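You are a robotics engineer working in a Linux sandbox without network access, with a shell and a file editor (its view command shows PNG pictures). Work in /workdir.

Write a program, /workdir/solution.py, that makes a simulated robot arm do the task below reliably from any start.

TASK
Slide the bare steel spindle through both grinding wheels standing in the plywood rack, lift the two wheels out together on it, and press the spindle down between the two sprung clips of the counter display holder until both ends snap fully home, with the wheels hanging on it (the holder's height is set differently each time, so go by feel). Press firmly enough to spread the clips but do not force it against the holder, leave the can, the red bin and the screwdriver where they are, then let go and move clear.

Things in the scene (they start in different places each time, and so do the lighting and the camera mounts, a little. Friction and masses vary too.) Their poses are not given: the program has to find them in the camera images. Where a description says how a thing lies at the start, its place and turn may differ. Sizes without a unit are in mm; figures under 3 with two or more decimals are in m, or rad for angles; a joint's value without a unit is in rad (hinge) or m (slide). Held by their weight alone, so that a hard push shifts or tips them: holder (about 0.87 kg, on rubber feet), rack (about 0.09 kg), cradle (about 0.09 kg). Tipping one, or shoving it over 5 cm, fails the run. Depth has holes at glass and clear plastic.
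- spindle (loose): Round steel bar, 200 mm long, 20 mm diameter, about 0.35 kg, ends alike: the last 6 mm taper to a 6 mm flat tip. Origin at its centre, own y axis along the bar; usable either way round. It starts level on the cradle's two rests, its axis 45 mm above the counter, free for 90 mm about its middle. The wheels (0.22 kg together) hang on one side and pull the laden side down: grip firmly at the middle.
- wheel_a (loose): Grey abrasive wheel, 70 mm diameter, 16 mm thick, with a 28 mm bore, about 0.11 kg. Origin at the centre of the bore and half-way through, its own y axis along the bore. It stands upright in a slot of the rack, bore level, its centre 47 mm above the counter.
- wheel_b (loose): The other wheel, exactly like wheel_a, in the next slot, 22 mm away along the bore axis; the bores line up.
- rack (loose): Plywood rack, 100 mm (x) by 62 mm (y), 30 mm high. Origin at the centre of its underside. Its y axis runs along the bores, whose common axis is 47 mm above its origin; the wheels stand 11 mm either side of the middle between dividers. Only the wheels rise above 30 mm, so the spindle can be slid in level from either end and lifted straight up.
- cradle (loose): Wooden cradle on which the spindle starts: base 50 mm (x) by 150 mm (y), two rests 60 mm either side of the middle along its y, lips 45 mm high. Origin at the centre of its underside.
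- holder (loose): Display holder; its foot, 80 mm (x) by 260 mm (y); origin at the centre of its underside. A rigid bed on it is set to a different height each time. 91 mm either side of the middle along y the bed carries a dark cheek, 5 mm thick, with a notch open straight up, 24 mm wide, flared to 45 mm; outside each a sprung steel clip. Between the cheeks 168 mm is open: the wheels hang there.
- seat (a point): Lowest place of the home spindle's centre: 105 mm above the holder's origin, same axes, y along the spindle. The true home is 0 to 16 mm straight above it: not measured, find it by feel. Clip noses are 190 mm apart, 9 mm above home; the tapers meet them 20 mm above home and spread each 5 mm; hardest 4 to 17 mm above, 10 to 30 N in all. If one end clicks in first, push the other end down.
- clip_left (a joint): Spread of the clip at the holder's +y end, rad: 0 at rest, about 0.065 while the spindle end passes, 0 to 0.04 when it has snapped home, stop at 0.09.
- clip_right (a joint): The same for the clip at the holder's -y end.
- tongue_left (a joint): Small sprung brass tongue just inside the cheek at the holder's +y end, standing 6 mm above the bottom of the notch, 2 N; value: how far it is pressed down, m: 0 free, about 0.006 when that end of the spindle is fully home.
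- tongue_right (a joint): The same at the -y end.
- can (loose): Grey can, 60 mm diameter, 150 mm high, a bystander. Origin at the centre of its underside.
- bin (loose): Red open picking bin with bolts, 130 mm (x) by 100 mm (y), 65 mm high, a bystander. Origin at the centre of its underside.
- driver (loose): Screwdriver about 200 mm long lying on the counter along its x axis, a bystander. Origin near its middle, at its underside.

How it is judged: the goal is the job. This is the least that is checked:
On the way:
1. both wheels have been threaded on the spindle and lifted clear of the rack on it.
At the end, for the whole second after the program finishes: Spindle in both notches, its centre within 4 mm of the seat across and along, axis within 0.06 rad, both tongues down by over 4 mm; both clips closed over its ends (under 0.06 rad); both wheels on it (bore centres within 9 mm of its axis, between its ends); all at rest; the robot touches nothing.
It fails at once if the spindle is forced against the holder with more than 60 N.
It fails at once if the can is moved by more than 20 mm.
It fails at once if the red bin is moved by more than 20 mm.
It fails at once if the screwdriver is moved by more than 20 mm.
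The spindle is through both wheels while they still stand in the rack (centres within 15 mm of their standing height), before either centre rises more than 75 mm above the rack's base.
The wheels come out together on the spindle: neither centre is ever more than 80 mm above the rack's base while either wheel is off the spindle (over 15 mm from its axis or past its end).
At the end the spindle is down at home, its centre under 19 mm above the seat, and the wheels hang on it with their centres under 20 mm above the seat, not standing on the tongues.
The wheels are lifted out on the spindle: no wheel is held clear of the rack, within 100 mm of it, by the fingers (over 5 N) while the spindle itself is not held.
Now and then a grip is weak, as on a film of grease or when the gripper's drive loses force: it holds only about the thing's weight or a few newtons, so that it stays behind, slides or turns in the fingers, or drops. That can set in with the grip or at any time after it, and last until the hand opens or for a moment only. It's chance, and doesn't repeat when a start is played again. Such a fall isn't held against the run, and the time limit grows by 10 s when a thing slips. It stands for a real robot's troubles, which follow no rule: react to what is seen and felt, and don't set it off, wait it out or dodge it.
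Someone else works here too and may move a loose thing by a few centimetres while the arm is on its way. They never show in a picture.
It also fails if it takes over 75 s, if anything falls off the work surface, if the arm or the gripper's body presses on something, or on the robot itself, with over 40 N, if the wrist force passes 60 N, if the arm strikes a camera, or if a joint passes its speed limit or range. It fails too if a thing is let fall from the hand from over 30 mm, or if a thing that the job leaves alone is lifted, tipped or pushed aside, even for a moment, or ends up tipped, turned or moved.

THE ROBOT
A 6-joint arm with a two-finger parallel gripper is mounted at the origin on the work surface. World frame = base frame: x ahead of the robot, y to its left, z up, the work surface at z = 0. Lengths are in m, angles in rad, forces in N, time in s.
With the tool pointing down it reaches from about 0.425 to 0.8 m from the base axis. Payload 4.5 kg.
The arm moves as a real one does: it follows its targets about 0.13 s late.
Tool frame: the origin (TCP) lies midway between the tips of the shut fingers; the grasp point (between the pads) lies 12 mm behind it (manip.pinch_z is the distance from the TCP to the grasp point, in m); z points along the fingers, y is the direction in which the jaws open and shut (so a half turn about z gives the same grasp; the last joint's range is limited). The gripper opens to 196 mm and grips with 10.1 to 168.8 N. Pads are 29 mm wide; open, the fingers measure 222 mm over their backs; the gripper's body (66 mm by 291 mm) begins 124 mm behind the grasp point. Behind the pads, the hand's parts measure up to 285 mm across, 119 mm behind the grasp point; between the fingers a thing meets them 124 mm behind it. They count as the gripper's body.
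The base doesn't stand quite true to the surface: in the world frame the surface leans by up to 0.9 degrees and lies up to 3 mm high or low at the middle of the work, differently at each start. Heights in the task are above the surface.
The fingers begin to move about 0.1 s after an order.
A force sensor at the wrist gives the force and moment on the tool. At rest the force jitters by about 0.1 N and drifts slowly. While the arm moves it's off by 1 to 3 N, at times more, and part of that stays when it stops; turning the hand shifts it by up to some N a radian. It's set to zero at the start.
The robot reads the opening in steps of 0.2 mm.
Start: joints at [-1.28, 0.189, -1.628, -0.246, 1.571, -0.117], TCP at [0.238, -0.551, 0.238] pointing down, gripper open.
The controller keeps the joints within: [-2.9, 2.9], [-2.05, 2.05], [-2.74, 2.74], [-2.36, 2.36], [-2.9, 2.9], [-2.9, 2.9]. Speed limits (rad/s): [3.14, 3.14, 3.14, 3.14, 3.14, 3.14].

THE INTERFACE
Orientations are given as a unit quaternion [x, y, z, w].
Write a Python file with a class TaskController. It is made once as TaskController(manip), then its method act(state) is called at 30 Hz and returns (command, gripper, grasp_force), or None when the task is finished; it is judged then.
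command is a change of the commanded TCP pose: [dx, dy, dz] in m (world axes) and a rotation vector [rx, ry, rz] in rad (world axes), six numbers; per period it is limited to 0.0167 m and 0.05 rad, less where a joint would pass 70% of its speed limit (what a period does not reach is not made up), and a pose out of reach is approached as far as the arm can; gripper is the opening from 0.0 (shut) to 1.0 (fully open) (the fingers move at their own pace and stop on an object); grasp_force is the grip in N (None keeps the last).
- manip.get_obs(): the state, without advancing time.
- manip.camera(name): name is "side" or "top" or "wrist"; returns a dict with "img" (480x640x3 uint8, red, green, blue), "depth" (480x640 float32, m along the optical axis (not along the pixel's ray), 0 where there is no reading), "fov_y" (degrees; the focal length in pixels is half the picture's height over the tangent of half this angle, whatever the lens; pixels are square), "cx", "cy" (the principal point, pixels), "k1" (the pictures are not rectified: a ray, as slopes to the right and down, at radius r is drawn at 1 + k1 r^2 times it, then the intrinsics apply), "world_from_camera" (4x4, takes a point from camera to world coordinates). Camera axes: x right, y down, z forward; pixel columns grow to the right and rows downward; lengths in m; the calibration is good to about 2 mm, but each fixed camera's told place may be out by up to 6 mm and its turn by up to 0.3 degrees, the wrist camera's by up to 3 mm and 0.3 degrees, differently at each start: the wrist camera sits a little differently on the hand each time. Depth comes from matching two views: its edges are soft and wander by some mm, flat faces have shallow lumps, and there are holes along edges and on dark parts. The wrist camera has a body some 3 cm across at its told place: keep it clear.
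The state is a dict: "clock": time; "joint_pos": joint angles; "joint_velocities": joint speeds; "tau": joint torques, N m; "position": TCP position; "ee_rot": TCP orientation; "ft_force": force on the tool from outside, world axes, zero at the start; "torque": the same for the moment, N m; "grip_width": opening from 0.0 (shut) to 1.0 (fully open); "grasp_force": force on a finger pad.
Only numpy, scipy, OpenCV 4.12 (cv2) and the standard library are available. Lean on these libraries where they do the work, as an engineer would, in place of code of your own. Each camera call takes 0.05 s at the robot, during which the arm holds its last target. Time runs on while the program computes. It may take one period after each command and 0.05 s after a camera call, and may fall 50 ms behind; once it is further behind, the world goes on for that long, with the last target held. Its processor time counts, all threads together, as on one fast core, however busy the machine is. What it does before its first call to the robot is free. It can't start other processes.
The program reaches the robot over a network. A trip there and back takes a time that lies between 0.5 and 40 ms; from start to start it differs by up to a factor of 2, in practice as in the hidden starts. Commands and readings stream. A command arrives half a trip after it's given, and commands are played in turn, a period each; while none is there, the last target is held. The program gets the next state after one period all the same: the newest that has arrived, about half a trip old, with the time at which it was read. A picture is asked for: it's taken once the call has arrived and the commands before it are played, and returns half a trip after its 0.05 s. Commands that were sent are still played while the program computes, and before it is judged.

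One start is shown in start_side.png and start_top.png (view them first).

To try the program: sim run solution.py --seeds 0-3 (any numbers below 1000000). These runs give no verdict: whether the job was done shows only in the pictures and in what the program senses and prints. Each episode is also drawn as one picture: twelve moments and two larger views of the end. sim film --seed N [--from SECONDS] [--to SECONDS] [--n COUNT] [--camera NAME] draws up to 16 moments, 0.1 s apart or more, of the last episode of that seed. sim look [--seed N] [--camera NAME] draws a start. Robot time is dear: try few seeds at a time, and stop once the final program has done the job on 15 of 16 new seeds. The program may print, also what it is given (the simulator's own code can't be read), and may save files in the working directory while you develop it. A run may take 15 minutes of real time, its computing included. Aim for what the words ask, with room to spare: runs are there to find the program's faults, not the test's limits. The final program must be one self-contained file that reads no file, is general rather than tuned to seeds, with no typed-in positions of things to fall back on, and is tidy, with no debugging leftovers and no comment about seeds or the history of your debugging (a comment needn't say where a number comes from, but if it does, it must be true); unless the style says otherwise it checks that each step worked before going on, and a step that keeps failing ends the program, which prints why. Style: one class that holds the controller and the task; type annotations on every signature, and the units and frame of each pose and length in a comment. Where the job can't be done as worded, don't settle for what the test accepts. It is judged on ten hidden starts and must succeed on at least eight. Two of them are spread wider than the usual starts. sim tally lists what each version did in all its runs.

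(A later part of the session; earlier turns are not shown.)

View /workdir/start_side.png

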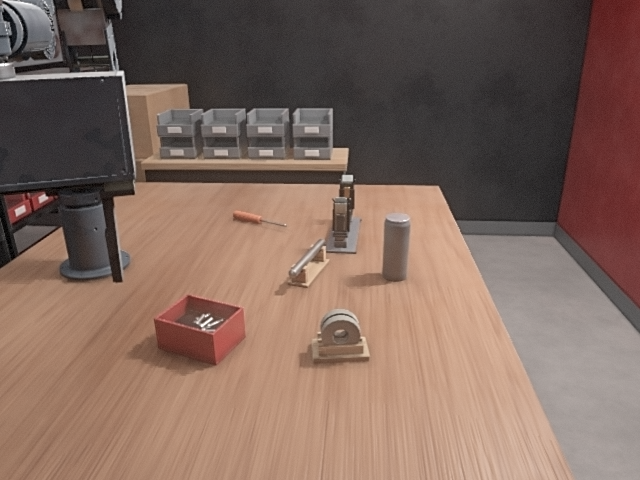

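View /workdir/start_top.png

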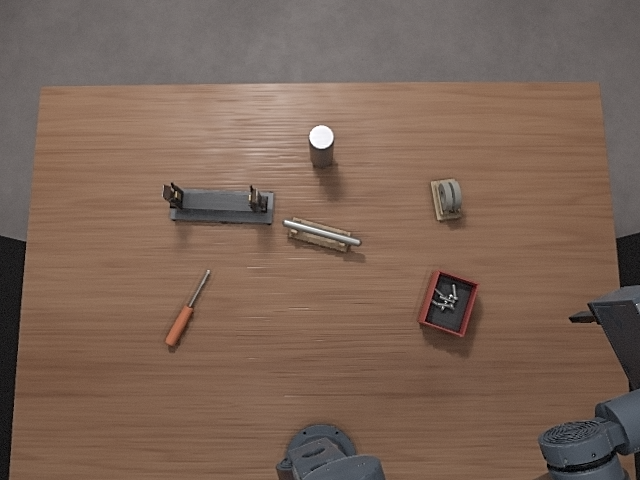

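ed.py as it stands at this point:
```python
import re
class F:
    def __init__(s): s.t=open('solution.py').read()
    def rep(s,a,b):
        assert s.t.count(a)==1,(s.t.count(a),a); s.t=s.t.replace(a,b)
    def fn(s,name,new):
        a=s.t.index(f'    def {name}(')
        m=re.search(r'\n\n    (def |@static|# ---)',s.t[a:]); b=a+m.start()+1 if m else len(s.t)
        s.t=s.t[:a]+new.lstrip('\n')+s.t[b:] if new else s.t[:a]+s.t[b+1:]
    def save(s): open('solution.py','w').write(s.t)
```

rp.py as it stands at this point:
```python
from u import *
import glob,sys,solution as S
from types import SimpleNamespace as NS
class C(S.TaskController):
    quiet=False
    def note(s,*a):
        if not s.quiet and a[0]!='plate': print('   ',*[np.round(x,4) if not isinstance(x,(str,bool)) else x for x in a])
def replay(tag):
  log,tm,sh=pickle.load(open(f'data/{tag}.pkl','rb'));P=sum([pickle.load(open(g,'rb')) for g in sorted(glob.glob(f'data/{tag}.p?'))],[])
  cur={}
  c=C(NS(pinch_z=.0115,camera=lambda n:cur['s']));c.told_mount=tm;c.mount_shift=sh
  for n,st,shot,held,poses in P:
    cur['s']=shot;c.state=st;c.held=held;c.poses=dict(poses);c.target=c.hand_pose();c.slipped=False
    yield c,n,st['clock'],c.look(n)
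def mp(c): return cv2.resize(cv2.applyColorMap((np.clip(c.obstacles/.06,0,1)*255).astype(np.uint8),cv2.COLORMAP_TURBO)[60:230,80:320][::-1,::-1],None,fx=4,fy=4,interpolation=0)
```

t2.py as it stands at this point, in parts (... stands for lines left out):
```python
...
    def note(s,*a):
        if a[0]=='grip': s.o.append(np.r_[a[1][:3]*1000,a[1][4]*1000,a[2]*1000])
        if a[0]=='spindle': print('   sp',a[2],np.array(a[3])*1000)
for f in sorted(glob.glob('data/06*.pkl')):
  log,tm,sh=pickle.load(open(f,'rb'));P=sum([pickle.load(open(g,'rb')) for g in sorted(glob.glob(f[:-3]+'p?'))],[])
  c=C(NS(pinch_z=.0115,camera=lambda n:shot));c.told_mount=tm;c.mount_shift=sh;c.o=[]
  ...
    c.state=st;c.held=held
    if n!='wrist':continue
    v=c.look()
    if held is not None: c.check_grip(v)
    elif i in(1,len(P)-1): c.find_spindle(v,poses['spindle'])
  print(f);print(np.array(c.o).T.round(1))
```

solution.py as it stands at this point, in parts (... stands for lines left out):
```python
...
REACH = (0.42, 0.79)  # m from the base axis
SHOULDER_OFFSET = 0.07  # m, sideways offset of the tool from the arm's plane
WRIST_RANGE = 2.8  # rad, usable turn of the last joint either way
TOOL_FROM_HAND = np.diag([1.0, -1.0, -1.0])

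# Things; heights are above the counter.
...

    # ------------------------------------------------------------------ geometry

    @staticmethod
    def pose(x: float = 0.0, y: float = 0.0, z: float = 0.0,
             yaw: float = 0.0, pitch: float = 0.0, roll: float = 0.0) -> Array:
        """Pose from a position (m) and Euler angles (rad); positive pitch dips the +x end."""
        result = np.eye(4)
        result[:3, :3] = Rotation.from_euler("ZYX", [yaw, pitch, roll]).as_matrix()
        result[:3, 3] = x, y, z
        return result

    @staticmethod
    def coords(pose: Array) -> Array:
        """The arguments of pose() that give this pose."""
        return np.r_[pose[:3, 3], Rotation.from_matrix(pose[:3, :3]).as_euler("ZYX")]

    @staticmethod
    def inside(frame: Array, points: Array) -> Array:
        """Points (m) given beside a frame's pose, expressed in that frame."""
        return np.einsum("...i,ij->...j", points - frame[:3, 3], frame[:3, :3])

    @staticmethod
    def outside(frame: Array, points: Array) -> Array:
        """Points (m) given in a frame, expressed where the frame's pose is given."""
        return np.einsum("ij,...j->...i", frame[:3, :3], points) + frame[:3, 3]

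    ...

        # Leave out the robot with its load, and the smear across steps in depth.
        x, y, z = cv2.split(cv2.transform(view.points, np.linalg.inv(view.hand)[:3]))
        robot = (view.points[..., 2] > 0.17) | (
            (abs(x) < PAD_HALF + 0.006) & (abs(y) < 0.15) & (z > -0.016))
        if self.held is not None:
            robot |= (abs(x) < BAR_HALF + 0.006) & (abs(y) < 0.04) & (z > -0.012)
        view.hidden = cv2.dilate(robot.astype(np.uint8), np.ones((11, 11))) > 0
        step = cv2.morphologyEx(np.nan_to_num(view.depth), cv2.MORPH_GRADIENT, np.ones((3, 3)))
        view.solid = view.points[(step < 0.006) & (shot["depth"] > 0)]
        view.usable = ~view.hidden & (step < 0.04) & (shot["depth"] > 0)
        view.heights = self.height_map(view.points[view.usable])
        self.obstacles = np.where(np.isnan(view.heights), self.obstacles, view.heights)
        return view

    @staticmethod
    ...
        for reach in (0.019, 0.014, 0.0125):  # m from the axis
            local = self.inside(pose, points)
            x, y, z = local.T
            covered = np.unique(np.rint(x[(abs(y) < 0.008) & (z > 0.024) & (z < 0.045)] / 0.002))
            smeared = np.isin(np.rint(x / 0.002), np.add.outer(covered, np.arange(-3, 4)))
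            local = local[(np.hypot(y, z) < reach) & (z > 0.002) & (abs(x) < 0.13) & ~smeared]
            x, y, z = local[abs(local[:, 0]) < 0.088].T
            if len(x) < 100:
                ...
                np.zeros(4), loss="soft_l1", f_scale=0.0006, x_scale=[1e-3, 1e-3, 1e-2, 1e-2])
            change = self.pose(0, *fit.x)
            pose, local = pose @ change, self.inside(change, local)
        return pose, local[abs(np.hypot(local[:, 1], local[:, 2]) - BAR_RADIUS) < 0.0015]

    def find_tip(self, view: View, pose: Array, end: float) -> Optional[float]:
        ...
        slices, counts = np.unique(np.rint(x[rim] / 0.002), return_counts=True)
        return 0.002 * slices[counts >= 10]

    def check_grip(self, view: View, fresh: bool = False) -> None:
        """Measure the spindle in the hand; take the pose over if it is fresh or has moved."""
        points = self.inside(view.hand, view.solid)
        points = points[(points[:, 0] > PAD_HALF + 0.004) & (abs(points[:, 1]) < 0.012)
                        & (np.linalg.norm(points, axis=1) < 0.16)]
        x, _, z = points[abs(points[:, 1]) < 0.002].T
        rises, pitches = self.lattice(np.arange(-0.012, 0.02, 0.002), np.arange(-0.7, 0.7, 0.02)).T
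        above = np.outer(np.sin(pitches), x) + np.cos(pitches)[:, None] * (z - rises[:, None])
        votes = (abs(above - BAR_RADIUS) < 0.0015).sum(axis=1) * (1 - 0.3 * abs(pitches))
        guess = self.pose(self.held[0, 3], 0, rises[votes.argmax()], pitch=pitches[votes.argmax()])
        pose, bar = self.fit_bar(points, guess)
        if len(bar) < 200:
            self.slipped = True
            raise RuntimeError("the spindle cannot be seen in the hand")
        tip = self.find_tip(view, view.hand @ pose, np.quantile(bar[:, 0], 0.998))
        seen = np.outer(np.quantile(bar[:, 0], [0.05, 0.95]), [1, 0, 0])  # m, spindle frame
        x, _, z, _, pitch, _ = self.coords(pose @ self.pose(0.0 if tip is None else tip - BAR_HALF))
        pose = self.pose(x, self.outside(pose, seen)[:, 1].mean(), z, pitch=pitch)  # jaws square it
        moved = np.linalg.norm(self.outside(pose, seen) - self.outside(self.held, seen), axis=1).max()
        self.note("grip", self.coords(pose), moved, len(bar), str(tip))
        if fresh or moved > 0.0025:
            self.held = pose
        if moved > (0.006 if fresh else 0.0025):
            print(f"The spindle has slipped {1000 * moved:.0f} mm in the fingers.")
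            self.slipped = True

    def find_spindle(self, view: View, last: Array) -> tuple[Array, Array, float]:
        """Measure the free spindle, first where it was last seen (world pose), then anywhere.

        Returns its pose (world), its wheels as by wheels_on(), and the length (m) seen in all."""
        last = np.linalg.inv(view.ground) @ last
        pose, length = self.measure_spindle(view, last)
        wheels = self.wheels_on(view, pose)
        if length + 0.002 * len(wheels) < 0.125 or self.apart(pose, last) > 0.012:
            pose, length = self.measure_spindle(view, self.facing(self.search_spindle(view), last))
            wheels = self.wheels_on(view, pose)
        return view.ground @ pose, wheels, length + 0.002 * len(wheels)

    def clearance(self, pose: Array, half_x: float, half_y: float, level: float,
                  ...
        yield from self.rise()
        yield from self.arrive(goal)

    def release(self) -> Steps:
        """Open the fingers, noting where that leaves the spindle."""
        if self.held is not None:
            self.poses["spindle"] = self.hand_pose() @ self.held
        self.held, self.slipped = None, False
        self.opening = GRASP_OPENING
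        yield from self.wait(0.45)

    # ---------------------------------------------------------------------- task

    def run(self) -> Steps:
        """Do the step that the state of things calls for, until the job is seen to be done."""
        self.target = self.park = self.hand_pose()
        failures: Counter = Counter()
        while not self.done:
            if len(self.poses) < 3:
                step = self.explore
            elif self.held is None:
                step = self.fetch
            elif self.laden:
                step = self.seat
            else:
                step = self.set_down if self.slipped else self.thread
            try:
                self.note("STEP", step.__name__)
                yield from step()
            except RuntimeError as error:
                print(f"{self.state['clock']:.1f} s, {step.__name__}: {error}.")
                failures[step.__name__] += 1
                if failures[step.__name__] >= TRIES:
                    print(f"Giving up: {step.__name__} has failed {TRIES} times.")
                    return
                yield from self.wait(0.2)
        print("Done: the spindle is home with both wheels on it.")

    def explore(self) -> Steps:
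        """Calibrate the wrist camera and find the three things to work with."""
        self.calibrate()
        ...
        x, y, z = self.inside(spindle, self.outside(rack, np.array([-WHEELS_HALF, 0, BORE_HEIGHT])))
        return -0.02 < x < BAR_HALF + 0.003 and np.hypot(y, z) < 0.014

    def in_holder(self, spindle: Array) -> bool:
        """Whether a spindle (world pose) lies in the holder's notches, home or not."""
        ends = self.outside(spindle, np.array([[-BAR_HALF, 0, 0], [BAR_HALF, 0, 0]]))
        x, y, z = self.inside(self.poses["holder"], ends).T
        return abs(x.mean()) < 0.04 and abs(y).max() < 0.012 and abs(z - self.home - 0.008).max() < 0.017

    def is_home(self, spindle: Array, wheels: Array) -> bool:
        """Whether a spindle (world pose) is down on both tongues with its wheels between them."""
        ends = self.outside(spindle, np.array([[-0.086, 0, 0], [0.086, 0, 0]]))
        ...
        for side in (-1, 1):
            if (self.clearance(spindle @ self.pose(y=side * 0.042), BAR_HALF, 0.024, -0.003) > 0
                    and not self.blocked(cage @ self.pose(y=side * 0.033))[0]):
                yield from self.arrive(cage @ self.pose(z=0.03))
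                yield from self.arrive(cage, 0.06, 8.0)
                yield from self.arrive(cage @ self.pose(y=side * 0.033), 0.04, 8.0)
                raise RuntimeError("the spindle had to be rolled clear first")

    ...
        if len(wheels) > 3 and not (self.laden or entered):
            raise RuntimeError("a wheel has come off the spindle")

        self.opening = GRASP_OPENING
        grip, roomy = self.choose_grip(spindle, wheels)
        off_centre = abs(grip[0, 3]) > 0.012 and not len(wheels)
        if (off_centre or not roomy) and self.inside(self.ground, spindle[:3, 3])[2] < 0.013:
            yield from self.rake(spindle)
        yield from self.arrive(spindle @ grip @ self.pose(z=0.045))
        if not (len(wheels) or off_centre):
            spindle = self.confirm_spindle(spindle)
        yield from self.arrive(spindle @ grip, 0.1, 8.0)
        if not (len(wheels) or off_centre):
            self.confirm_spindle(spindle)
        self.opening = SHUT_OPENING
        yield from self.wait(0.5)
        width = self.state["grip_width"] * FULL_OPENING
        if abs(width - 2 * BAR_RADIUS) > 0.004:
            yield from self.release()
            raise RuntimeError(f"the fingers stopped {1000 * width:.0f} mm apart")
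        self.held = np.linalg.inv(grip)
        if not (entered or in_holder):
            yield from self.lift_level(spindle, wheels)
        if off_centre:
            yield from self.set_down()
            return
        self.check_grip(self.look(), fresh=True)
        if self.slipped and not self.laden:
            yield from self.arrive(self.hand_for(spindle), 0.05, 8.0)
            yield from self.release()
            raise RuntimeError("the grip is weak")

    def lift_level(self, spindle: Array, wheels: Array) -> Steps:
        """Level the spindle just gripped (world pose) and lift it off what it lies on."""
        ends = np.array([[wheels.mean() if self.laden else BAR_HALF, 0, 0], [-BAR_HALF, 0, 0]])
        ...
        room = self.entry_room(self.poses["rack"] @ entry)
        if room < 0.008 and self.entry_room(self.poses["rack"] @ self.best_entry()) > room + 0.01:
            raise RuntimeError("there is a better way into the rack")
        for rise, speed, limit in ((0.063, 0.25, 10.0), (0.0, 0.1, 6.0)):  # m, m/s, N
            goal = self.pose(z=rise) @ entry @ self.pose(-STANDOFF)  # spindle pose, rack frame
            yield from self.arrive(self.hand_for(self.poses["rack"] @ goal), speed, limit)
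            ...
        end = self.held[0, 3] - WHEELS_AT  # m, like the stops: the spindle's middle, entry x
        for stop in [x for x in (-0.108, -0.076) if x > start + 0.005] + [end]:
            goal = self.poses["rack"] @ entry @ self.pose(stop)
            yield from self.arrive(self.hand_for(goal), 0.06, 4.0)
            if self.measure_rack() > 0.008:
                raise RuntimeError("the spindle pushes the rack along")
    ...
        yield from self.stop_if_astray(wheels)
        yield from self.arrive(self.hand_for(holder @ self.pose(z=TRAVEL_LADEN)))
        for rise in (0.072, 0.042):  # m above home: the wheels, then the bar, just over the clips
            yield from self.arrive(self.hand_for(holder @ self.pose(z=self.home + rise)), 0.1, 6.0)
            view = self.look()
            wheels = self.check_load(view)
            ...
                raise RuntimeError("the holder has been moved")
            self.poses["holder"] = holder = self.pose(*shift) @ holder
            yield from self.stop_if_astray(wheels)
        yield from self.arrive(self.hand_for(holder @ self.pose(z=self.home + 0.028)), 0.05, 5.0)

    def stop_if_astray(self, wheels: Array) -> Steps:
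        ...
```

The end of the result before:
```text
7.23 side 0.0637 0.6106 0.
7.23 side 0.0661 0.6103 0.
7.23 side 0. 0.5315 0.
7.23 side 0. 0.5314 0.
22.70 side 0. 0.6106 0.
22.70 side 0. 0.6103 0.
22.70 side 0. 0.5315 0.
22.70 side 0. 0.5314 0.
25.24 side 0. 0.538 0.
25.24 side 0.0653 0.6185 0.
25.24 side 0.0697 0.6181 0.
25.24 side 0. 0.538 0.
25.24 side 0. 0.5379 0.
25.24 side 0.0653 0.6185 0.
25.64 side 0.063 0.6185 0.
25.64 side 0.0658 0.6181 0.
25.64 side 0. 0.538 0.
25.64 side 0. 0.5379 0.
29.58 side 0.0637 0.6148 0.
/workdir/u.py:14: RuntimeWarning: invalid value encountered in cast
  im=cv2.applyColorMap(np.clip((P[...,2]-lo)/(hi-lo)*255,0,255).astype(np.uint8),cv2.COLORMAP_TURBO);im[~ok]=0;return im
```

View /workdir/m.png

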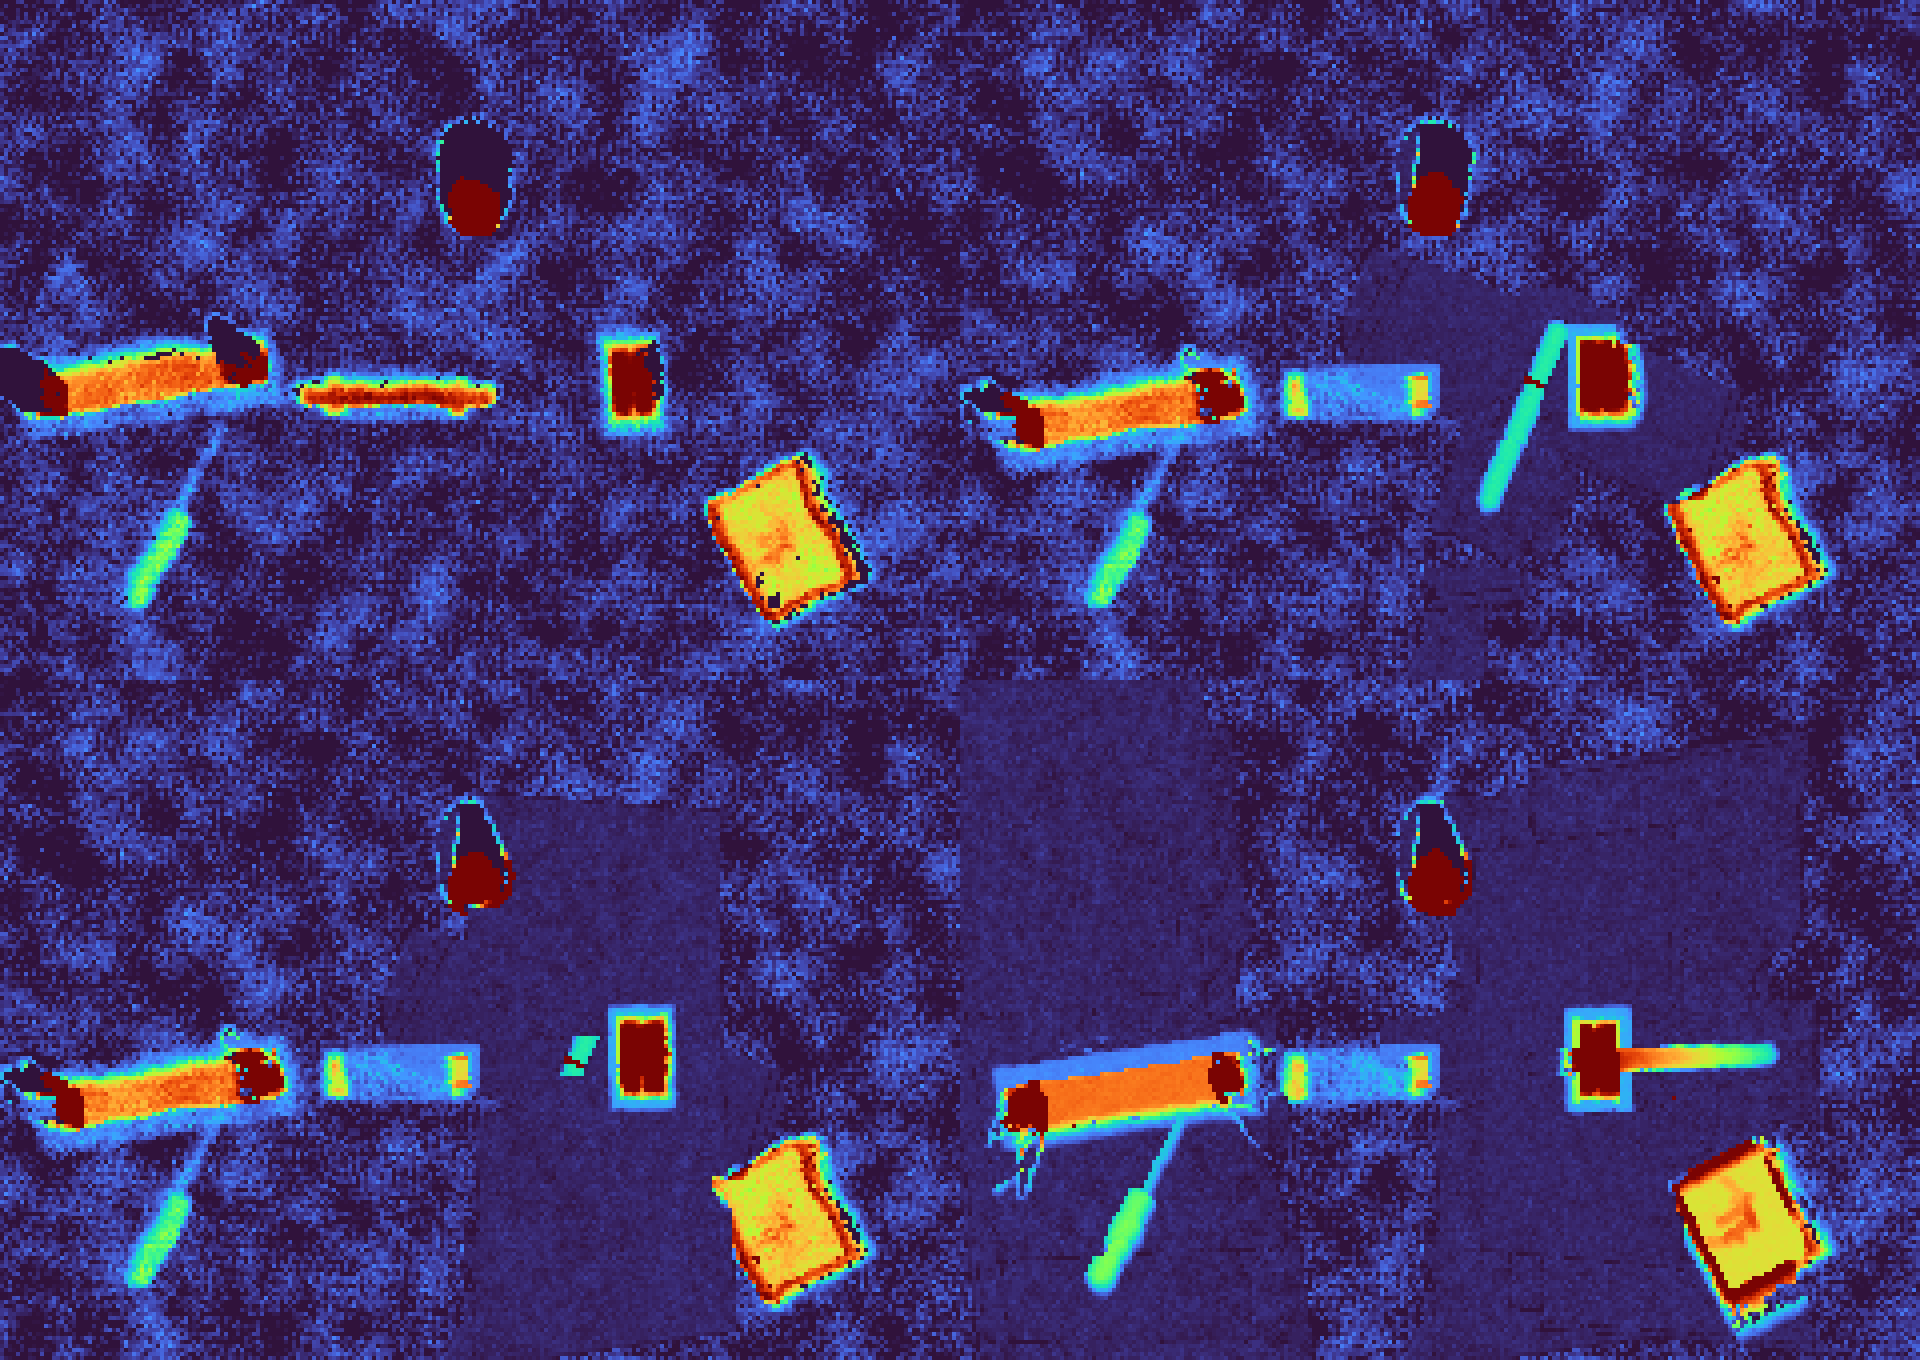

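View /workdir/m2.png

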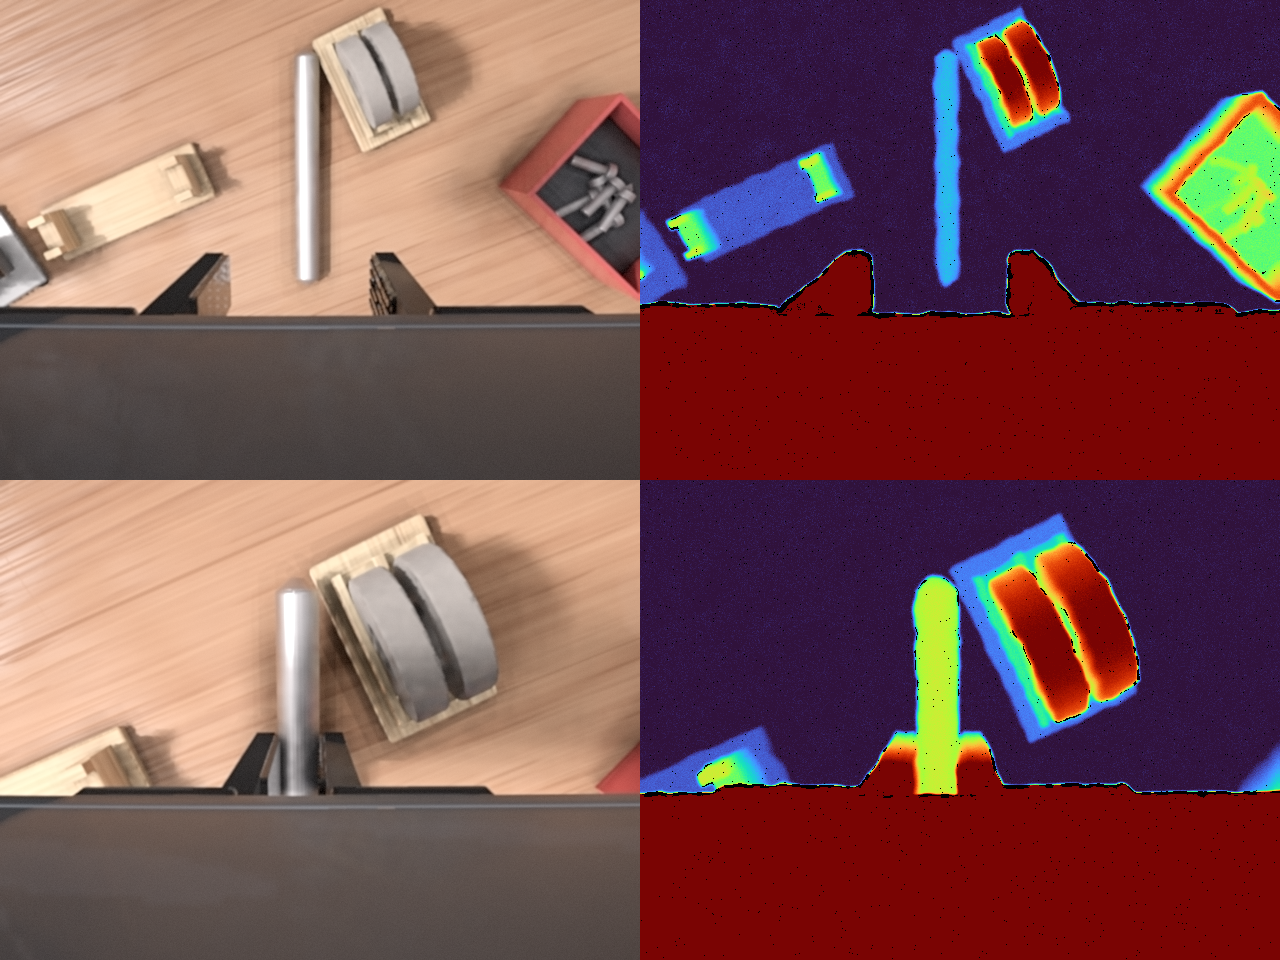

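```bash
cd /workdir; python3 - <<'E'
from ed import F
f=F()
f.rep('''        robot = (view.points[..., 2] > 0.17) | (
            (abs(x) < PAD_HALF + 0.006) & (abs(y) < 0.15) & (z > -0.016))
''','''        robot = view.points[..., 2] > 0.17
        robot |= (abs(x) < PAD_HALF + 0.006) & (abs(y) < 0.11) & (z > -0.016)
        robot |= (abs(x) < BODY[0] + 0.015) & (abs(y) < BODY[1] + 0.01) & (z > BODY[2] - 0.035)
''')
f.rep('''            robot |= (abs(x) < BAR_HALF + 0.006) & (abs(y) < 0.04) & (z > -0.012)
''','''            x, y, z = cv2.split(cv2.transform(view.points, np.linalg.inv(view.hand @ self.held)[:3]))
            robot |= (abs(x) < BAR_HALF + 0.006) & (abs(y) < 0.04) & (z > -0.012)
''')
f.rep('''        self.obstacles = np.where(np.isnan(view.heights), self.obstacles, view.heights)
''','''        lumps = 0.006 if name == "wrist" else 0.013  # m, below which it may be the bare counter
        self.obstacles = np.where(np.isnan(view.heights), self.obstacles,
                                  view.heights * (view.heights > lumps))
''')
f.fn('clearance','''
    def obstacle_tops(self) -> Array:
        """The top (m, world) of each occupied cell, in the order of np.nonzero."""
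        cells = np.argwhere(self.obstacles)
        tops = np.c_[cells * CELL + MAP_CORNER, self.obstacles[tuple(cells.T)]]
        return self.outside(self.ground, tops)

    def erase_spindle(self, spindle: Array) -> None:
        """Take a spindle that has been picked up (world pose) off the map of obstacles."""
        x, y, _ = self.inside(spindle, self.obstacle_tops()).T
        width = WHEEL_RADIUS + 0.008 if self.laden else BAR_RADIUS + 0.005  # m
        self.obstacles[np.nonzero(self.obstacles)] *= (abs(x) > BAR_HALF + 0.006) | (abs(y) > width)

    def clearance(self, pose: Array, half_x: float, half_y: float, level: float,
                  with_rack: bool = True) -> float:
        """Distance (m) from a rectangle about a pose (world) to what rises above z = level in it."""
        tops = self.obstacle_tops()
        if not with_rack:
            tops = tops[(abs(self.inside(self.poses["rack"], tops)[:, :2]) > [0.045, 0.06]).any(1)]
        tops = self.inside(pose, tops)
        gaps = abs(tops[tops[:, 2] > level, :2]) - [half_x, half_y]
        return np.hypot(*np.maximum(gaps, 0).T).min(initial=1.0)
''')
f.fn('wheels_on','''
    @staticmethod
    def rim_slices(points: Array) -> Array:
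        """Indices of the 2 mm slices along x in which points (m, spindle frame) show a wheel's rim."""
        x, y, z = points[(abs(points[:, 0]) < BAR_HALF + 0.01) & (abs(points[:, 1]) < 0.018)
                         & (points[:, 2] > 0.022) & (points[:, 2] < 0.043)].T
        slices = np.rint(x / 0.002)
        return np.array([i for i in np.unique(slices) if (slices == i).sum() >= 20
                         and np.ptp(y[slices == i]) > 0.028])  # wider than the bar

    def wheels_on(self, view: View, spindle: Array) -> Array:
        """Spindle x (m) of each 2 mm slice that a wheel's rim covers; spindle: counter pose."""
        return 0.002 * self.rim_slices(self.inside(spindle, view.solid))
''')
f.rep('''            covered = np.unique(np.rint(x[(abs(y) < 0.008) & (z > 0.024) & (z < 0.045)] / 0.002))
            smeared = np.isin(np.rint(x / 0.002), np.add.outer(covered, np.arange(-3, 4)))
''','''            smeared = np.isin(np.rint(x / 0.002), np.add.outer(self.rim_slices(local), range(-3, 4)))
''')
f.rep('''        return pose, local[abs(np.hypot(local[:, 1], local[:, 2]) - BAR_RADIUS) < 0.0015]''',
'''        on_bar = abs(np.hypot(local[:, 1], local[:, 2]) - BAR_RADIUS) < 0.0015
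        return pose, local[on_bar & (local[:, 2] > 0.005)]''')
f.rep("if length + 0.002 * len(wheels) < 0.125 or self.apart(pose, last) > 0.012:","if length < 0.11 or self.apart(pose, last) > 0.012:")
f.rep("length + 0.002 * len(wheels)\n","length + 0.002 * min(len(wheels), 20)\n")
f.fn('check_grip','''
    def check_grip(self, view: View, fresh: bool = False) -> None:
        """Measure the spindle in the hand; take the pose over if it is fresh or has moved."""
        points = self.inside(view.hand, view.solid)
        points = points[(points[:, 0] > PAD_HALF + 0.004) & (abs(points[:, 1]) < 0.02)
                        & (np.linalg.norm(points, axis=1) < 0.16)]
        pose, bar = self.fit_bar(points, self.held)
        if len(bar) < 1000:  # not where it was: look for its crest at all heights and pitches
            x, _, z = points[abs(points[:, 1]) < 0.002].T
            rise, pitch = self.lattice(np.arange(-0.012, 0.012, 0.002), np.arange(-0.7, 0.7, 0.02)).T
            above = np.outer(np.sin(pitch), x) + np.cos(pitch)[:, None] * (z - rise[:, None])
            i = (abs(above - BAR_RADIUS) < 0.0015).sum(axis=1).argmax()
            guess = self.pose(z=rise[i], pitch=pitch[i]) @ self.pose(self.held[0, 3])
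            pose, bar = max((pose, bar), self.fit_bar(points, guess), key=lambda fit: len(fit[1]))
        if len(bar) < 300:
            self.slipped = True
            raise RuntimeError("the spindle cannot be seen in the hand")
        end = np.quantile(bar[:, 0], 0.998)
        tip = self.find_tip(view, view.hand @ pose, end) or max(BAR_HALF, end + 0.003)
        x, _, z, _, pitch, _ = self.coords(pose @ self.pose(tip - BAR_HALF))
        seen = np.outer(np.quantile(bar[:, 0], [0.05, 0.95]), [1, 0, 0])  # m, spindle frame
        y = self.outside(pose, seen)[:, 1].mean()
        pose = self.pose(x, y, z, pitch=pitch)  # the jaws keep it square
        change = self.inside(self.held, self.outside(pose, seen)) - seen
        moved = np.linalg.norm(change[:, 1:] if fresh else change, axis=1).max()
        self.note("grip", self.coords(pose), moved, len(bar), tip)
        if fresh or moved > 0.003:
            self.held = pose
        if moved > (0.004 if fresh else 0.003) or self.state["grasp_force"] < GRIP / 2:
            print(f"The grip is weak: {self.state['grasp_force']:.0f} N on a pad, "
                  f"and the spindle has moved {1000 * moved:.0f} mm in the fingers.")
            self.slipped = True
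''')
f.fn('in_holder','''
    def in_holder(self, spindle: Array) -> bool:
        """Whether a spindle (world pose) lies in the holder's notches, home or not."""
        notches = self.lattice([-0.091, 0.091], [0], self.home)
        x, y, z = self.inside(spindle, self.outside(self.poses["holder"], notches)).T
        return abs(x.mean()) < 0.06 and abs(y).max() < 0.012 and -0.03 < z.min() and z.max() < 0.007
''')
a=f.t.index("        self.opening = GRASP_OPENING\n        grip, roomy");b=f.t.index("    def lift_level")
f.t=f.t[:a]+'''        self.opening = GRASP_OPENING
        grip, roomy = self.choose_grip(spindle, wheels)
        central = abs(grip[0, 3]) < 0.015
        if not (central and roomy) and self.inside(self.ground, spindle[:3, 3])[2] < 0.013:
            yield from self.rake(spindle)
        yield from self.descend_to(spindle @ grip @ self.pose(z=0.035))
        if central and not len(wheels):
            spindle = self.confirm_spindle(spindle)
        yield from self.arrive(spindle @ grip, CREEP if roomy else CREEP / 2, 8.0)
        if central and not len(wheels):
            self.confirm_spindle(spindle)
        self.opening = SHUT_OPENING
        yield from self.wait(0.5)
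        width = self.state["grip_width"] * FULL_OPENING
        if abs(width - 2 * BAR_RADIUS) > 0.003:
            yield from self.release()
            raise RuntimeError(f"the fingers stopped {1000 * width:.0f} mm apart")
        self.held = np.linalg.inv(grip)
        if not (entered or in_holder):
            yield from self.lift_level(spindle, wheels)
            self.erase_spindle(spindle)
        if central or len(wheels):
            self.check_grip(self.look(), fresh=True)
        if self.slipped and not self.laden:
            yield from self.arrive(self.hand_for(spindle), CREEP, 8.0)
            yield from self.release()
            raise RuntimeError("the spindle has to be gripped afresh")
        if abs(self.held[0, 3]) > 0.015 and not len(wheels):
            self.slipped = True  # as good as: it must be laid down and gripped at the middle

'''+f.t[b:]
f.rep('''    def release(self)''','''    def descend_to(self, goal: Array) -> Steps:
        """Go over a hand pose (world) at the present height, then straight down to it."""
        yield from self.move(self.pose(z=self.target[2, 3] - goal[2, 3]) @ goal)
        yield from self.arrive(goal, 0.25, 10.0)

    def release(self)''')
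f.rep('''                yield from self.arrive(cage @ self.pose(z=0.03))
                yield from self.arrive(cage, 0.06, 8.0)
''','''                yield from self.descend_to(cage @ self.pose(z=0.02))
                yield from self.arrive(cage, CREEP, 8.0)
''')
f.rep("TOOL_FROM_HAND =","CREEP = 0.05  # m/s, top speed wherever something may be met: a knock then stays near 40 N\nTOOL_FROM_HAND =")
f.fn('set_down','''
    def free_place(self, place: Array, margin: float) -> bool:
        """Whether a spindle can be laid in a pose (world) with a margin (m) all round."""
        floor = -self.inside(self.ground, place[:3, 3])[2]
        return (0.45 < np.hypot(*place[:2, 3]) < 0.74 and self.wrist_turn(place) < WRIST_RANGE
                and self.clearance(place, BAR_HALF + 0.02, 0.035, floor) > margin
                and self.clearance(place, *BODY[:2], BODY[2] - 0.03) > margin)

    def set_down(self) -> Steps:
        """Lay the spindle on the nearest free part of the counter, to grip it afresh."""
        height = WHEEL_RADIUS - 0.004 if self.laden else BAR_RADIUS  # m, of its axis
        here = self.at_height(self.target @ self.held, height)
        shifts = self.lattice(np.linspace(-0.45, 0.45, 31), np.linspace(-0.45, 0.45, 31))
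        places = (here @ self.pose(*shift) for shift in shifts[np.hypot(*shifts.T).argsort()])
        place = next((place for place in places if self.free_place(place, 0.03)), None)
        if place is None:
            raise RuntimeError("there is no room to lay the spindle down")
        yield from self.travel(self.hand_for(self.at_height(place, TRAVEL_LADEN)))
        self.look()
        if not self.free_place(place, 0.015):
            raise RuntimeError("the place for the spindle is not free after all")
        hand = self.hand_for(place)
        shortfall = self.manip.pinch_z + 0.002 - self.inside(self.ground, hand[:3, 3])[2]
        hand = self.pose(z=max(0.0, shortfall)) @ hand  # keeps the fingertips off the counter
        with suppress(RuntimeError):  # touching down early is as good
            yield from self.move(self.pose(z=0.03) @ hand, 0.2, 10.0)
            yield from self.arrive(hand, CREEP, 8.0)
        yield from self.release()
''')
f.rep("((0.063, 0.25, 10.0), (0.0, 0.1, 6.0))","((0.055, 0.25, 10.0), (0.0, CREEP, 6.0))")
f.rep("self.arrive(self.hand_for(goal), 0.06, 4.0)","self.arrive(self.hand_for(goal), CREEP, 4.0)")
f.rep("self.home + rise)), 0.1, 6.0)","self.home + rise)), CREEP, 6.0)")
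f.rep("self.home + 0.028)), 0.05, 5.0)","self.home + 0.028)), CREEP, 5.0)")
f.save()
E
python3 t2.py 2>&1 | grep -v '^ *\[\[\? *-\?[0-9]' | head -0; cat > t3.py <<'E'
from rp import *
for f in sorted(glob.glob('data/06*.pkl')):
  tag=f[5:-4];print(tag);o=[]
  for c,n,t,v in replay(tag):
    c.quiet=True
    if n!='wrist':continue
    try:
      if c.held is not None:
        h=c.held.copy();c.check_grip(v,fresh=True);o.append(f"{t:.0f}:{(c.held[0,3]-h[0,3])*1e3:.1f}/{len(c.wheels_on(v,v.hand@c.held))}")
      elif v.hand[2,3]>.2:
        p,w,l=c.find_spindle(v,c.poses['spindle']);o.append(f"[{t:.0f} S{l:.2f} w{len(w)} {c.coords(p)[:5].round(3)} H{int(c.in_holder(p))}]")
    except RuntimeError as e:o.append(f'{t:.0f} {e}')
  print(' ',*o)
E
python3 t3.py
```

```text
064524_6050
  [3 S0.20 w0 [ 0.463 -0.132  0.044  1.083 -0.014] H0] 7:-0.8/1 11:-0.1/1 12:-0.1/1 14:-0.2/1 17:0.2/17 18:-0.1/17 19:0.7/16 22:0.2/18 24:0.3/17 [32 S0.19 w14 [ 0.662 -0.225  0.113 -1.701  0.016] H1]
064524_6051
  [4 S0.20 w0 [ 0.419  0.066  0.046  1.496 -0.002] H0] 8:-0.6/2 10:-0.5/2 12:-0.4/2 13:-0.1/1 17:-0.4/18 17:-0.3/17 18:-0.3/19 22:0.1/19 24:-0.3/18 [32 S0.19 w13 [ 0.585  0.233  0.114 -1.345  0.006] H1]
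064524_6052
  [4 S0.20 w0 [ 0.414  0.076  0.042  2.067 -0.004] H0] 8:1.5/1 11:-0.4/2 12:-0.4/2 14:-0.0/1 17:0.5/19 18:0.3/17 19:0.3/18 22:0.2/18 24:0.3/20 [31 S0.19 w14 [ 0.494 -0.154  0.104 -1.428  0.009] H0]
064524_6053
  [3 S0.19 w0 [ 0.478  0.057  0.046  2.092 -0.012] H0] 7:0.7/2 9:0.5/2 10:0.5/2 12:0.4/1 15:0.8/18 16:0.7/19 17:0.9/18 19:0.9/18 22:0.6/19 [29 S0.19 w14 [ 0.602  0.241  0.11  -1.532  0.006] H0]
064657_11355
  [3 S0.20 w0 [ 0.55  -0.06   0.041  2.132 -0.016] H0] 7:-0.4/1 10:-0.1/1 11:-0.1/1 13:-0.1/1 16:0.3/17 17:-0.2/17 18:0.1/17 22:-0.1/17 24:0.1/17 [32 S0.19 w14 [ 0.639  0.217  0.105 -1.834  0.017] H0]
064657_11357
  [3 S0.20 w0 [ 0.476 -0.095  0.047  1.395 -0.005] H0] 6:-0.1/2 8:-0.3/2 10:-0.7/1 11:-0.3/2 14:0.1/18 15:0.2/18 16:0.4/17 19:0.1/17 21:-0.0/16 23:0.1/17 25:0.1/17 [32 S0.19 w14 [ 0.504  0.336  0.12  -1.81   0.002] H1]
064657_11359
The grip is weak: 130 N on a pad, and the spindle has moved 8 mm in the fingers.
  [4 S0.20 w0 [ 0.491  0.021  0.049  1.373 -0.01 ] H0] 7:-0.2/2 13:-0.3/2 14:-0.5/2 16:-0.3/2 19:-0.2/19 20:0.0/18 [23 S0.19 w12 [ 0.522 -0.202  0.04   1.841 -0.289] H0] 27:-2.3/17 28:0.4/18 29:0.6/19 30:0.3/19 33:0.2/19 35:0.2/19 [43 S0.19 w13 [ 0.588  0.258  0.126  1.673 -0.008] H1]
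064657_11361
  [3 S0.19 w0 [ 0.454 -0.137  0.044  1.237 -0.022] H0] 6:0.2/2 9:-0.5/2 10:-0.5/2 12:-0.2/2 15:-0.1/19 16:0.2/17 17:-0.4/18 19:0.0/18 21:0.3/17 [29 S0.19 w15 [ 0.633 -0.205  0.11  -1.389  0.019] H0]
064754_14029
  [3 S0.19 w0 [ 0.507 -0.112  0.047  1.804 -0.   ] H0] 7:-0.2/1 10:0.1/1 11:0.2/1 13:0.2/1 16:0.3/17 17:0.9/19 18:0.6/19 21:0.6/18 24:0.2/17 25:0.4/17 28:0.5/18 [36 S0.19 w13 [ 0.534  0.3    0.116 -1.855 -0.008] H1]
064801_14369
  [3 S0.19 w0 [ 0.435 -0.023  0.047  1.728 -0.013] H0] 7:-0.1/1 10:0.3/1 11:-0.1/2 13:0.3/1 17:0.5/17 18:0.3/18 19:0.4/18 23:0.8/18 25:0.4/17 [34 S0.19 w13 [ 0.608  0.275  0.115 -1.616  0.011] H0]
064804_14374
  [3 S0.20 w0 [ 0.479 -0.038  0.04   0.995 -0.006] H0] 7:0.2/2 9:-0.3/2 10:-0.0/2 12:-0.1/2 15:-0.1/18 16:0.0/18 17:0.3/19 20:-0.1/19 22:0.0/17 [30 S0.19 w14 [ 0.529 -0.262  0.104 -1.308  0.001] H0]
064827_15428
  [3 S0.19 w0 [0.528 0.01  0.047 1.669 0.001] H0] 8:-0.1/2 13:1.3/1 14:1.4/1 16:1.0/1 20:1.7/18 21:1.4/17 23:1.6/17 26:1.8/18 28:1.7/18 [37 S0.19 w12 [0.594 0.306 0.113 1.804 0.005] H0]
065556_23347
  [3 S0.19 w0 [ 0.455 -0.048  0.05   1.26  -0.004] H0] 7:0.7/1 12:-0.0/1 13:-0.1/1 15:0.0/1 16:-0.0/9 17:0.0/17 19:0.6/18 20:0.5/18 20:0.0/17 23:0.7/18 26:0.8/18 27:0.5/17 [35 S0.19 w14 [0.611 0.192 0.12  1.702 0.006] H1]
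065556_23348
  [3 S0.20 w0 [ 0.557 -0.072  0.047  1.235 -0.002] H0] 6:-0.5/2 [9 S0.17 w0 [ 0.588 -0.121  0.013 -2.169  0.006] H0] [10 S0.20 w0 [ 0.589 -0.12   0.013 -2.179  0.004] H0] [11 S0.20 w0 [ 0.589 -0.12   0.013 -2.177  0.004] H0] [11 S0.20 w0 [ 0.589 -0.119  0.013 -2.179  0.005] H0] [12 S0.20 w0 [ 0.589 -0.12   0.013 -2.18   0.005] H0] [13 S0.20 w0 [ 0.589 -0.12   0.013 -2.177  0.005] H0]
065556_23349
  [3 S0.20 w0 [ 0.459 -0.092  0.049  1.286  0.007] H0] 6:0.5/2 11:-0.1/2 12:-0.0/1 13:-0.2/2 14:-0.0/9 [17 S0.20 w9 [ 0.583 -0.28   0.031  1.225 -0.183] H0] 20:0.0/14 22:0.0/18 23:-1.5/19 24:-1.5/18 25:-1.4/19 27:-1.5/19 29:-1.5/17 30:-1.5/18 [37 S0.19 w14 [ 0.649  0.225  0.115  1.839 -0.006] H1]
065556_23353
  [3 S0.19 w0 [ 0.468 -0.06   0.045  1.268  0.003] H0] 7:-0.2/2 10:0.0/2 12:-0.0/2 13:-0.3/2 15:0.0/10 16:0.0/18 17:0.1/18 18:-0.2/19 19:-0.0/18 [22 S0.16 w14 [ 0.576  0.072  0.023 -1.672 -0.149] H0] [23 S0.19 w13 [ 0.576  0.074  0.022 -1.675 -0.151] H0] 29:-0.1/18 31:-0.5/18 33:-0.1/18 34:-0.1/18 [43 S0.18 w12 [ 0.685 -0.186  0.111 -1.84  -0.001] H0]
065845_29257
  [3 S0.20 w0 [ 0.484 -0.07   0.045  1.643 -0.003] H0] 7:0.3/2 [9 S0.19 w0 [ 0.48  -0.072  0.045 -1.481  0.001] H0] 12:0.2/2 17:-0.3/2 18:0.1/2 19:-0.3/1 21:-0.0/10 22:0.0/18 23:0.1/19 24:0.1/18 25:-0.0/18 28:0.0/18 30:0.2/18 31:0.1/18 [38 S0.19 w13 [0.632 0.241 0.117 1.6   0.001] H1]
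065845_29260
The grip is weak: 130 N on a pad, and the spindle has moved 8 mm in the fingers.
  [3 S0.20 w0 [ 0.556 -0.072  0.047  1.235 -0.003] H0] 6:0.2/2 [10 S0.20 w0 [ 0.556 -0.073  0.047 -1.909  0.001] H0] 13:0.2/2 [16 S0.20 w0 [ 0.588 -0.12   0.013 -2.177  0.004] H0] [17 S0.20 w0 [ 0.59  -0.119  0.013 -2.178  0.005] H0] 22:-0.0/2 23:-0.0/1 28:0.0/2 29:-0.0/2 34:0.0/2 35:-0.0/2 40:-0.0/1 41:-0.0/2
065845_29265
The grip is weak: 0 N on a pad, and the spindle has moved 25 mm in the fingers.
  [3 S0.20 w0 [ 0.439 -0.02   0.047  1.73  -0.002] H0] 7:0.2/2 [9 S0.20 w0 [ 0.439 -0.021  0.047 -1.411  0.002] H0] 13:-0.1/2 15:0.3/2 17:0.0/2 18:0.4/1 19:0.0/10 20:0.0/18 22:0.3/18 22:0.4/17 23:0.9/17 [26 S0.19 w13 [ 0.631  0.089  0.034 -1.593  0.061] H0] [30 S0.18 w12 [ 0.631  0.089  0.034 -1.607  0.06 ] H0] [34 S0.17 w12 [ 0.632  0.089  0.034 -1.619  0.06 ] H0] [38 S0.18 w12 [ 0.633  0.089  0.034 -1.633  0.057] H0] [45 S0.17 w12 [ 0.633  0.089  0.034 -1.631  0.057] H0] 48:1.1/16 50:-0.5/16 52:-0.1/17 53:-0.5/16 [61 S0.19 w11 [ 0.546 -0.128  0.107 -1.791 -0.003] H0]
065845_29267
  [4 S0.21 w0 [ 0.526  0.07   0.044  1.575 -0.016] H0] 7:-0.2/1 [11 S0.17 w0 [ 0.495 -0.083  0.007 -0.381 -0.003] H0] [12 S0.20 w0 [ 0.493 -0.082  0.007 -0.378 -0.002] H0] 15:-9.1/2 [19 S0.20 w0 [ 0.502 -0.085  0.007 -0.38  -0.004] H0] 23:-1.0/2 25:0.0/2 30:0.4/2 31:0.4/2 32:0.4/2 33:0.0/10 35:-0.0/17 [37 S0.19 w15 [ 0.54  -0.239  0.025  1.603 -0.233] H0] [38 S0.20 w15 [ 0.541 -0.239  0.025  1.604 -0.231] H0] 40:0.0/19 43:-0.6/19 44:0.1/17 45:-0.3/17 47:-0.2/18 49:-0.3/18 50:-0.3/17 [58 S0.19 w14 [0.509 0.277 0.13  1.692 0.097] H1] 61:25.4/16 63:25.1/17 64:25.6/17 65:25.7/17 66:25.8/17
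```

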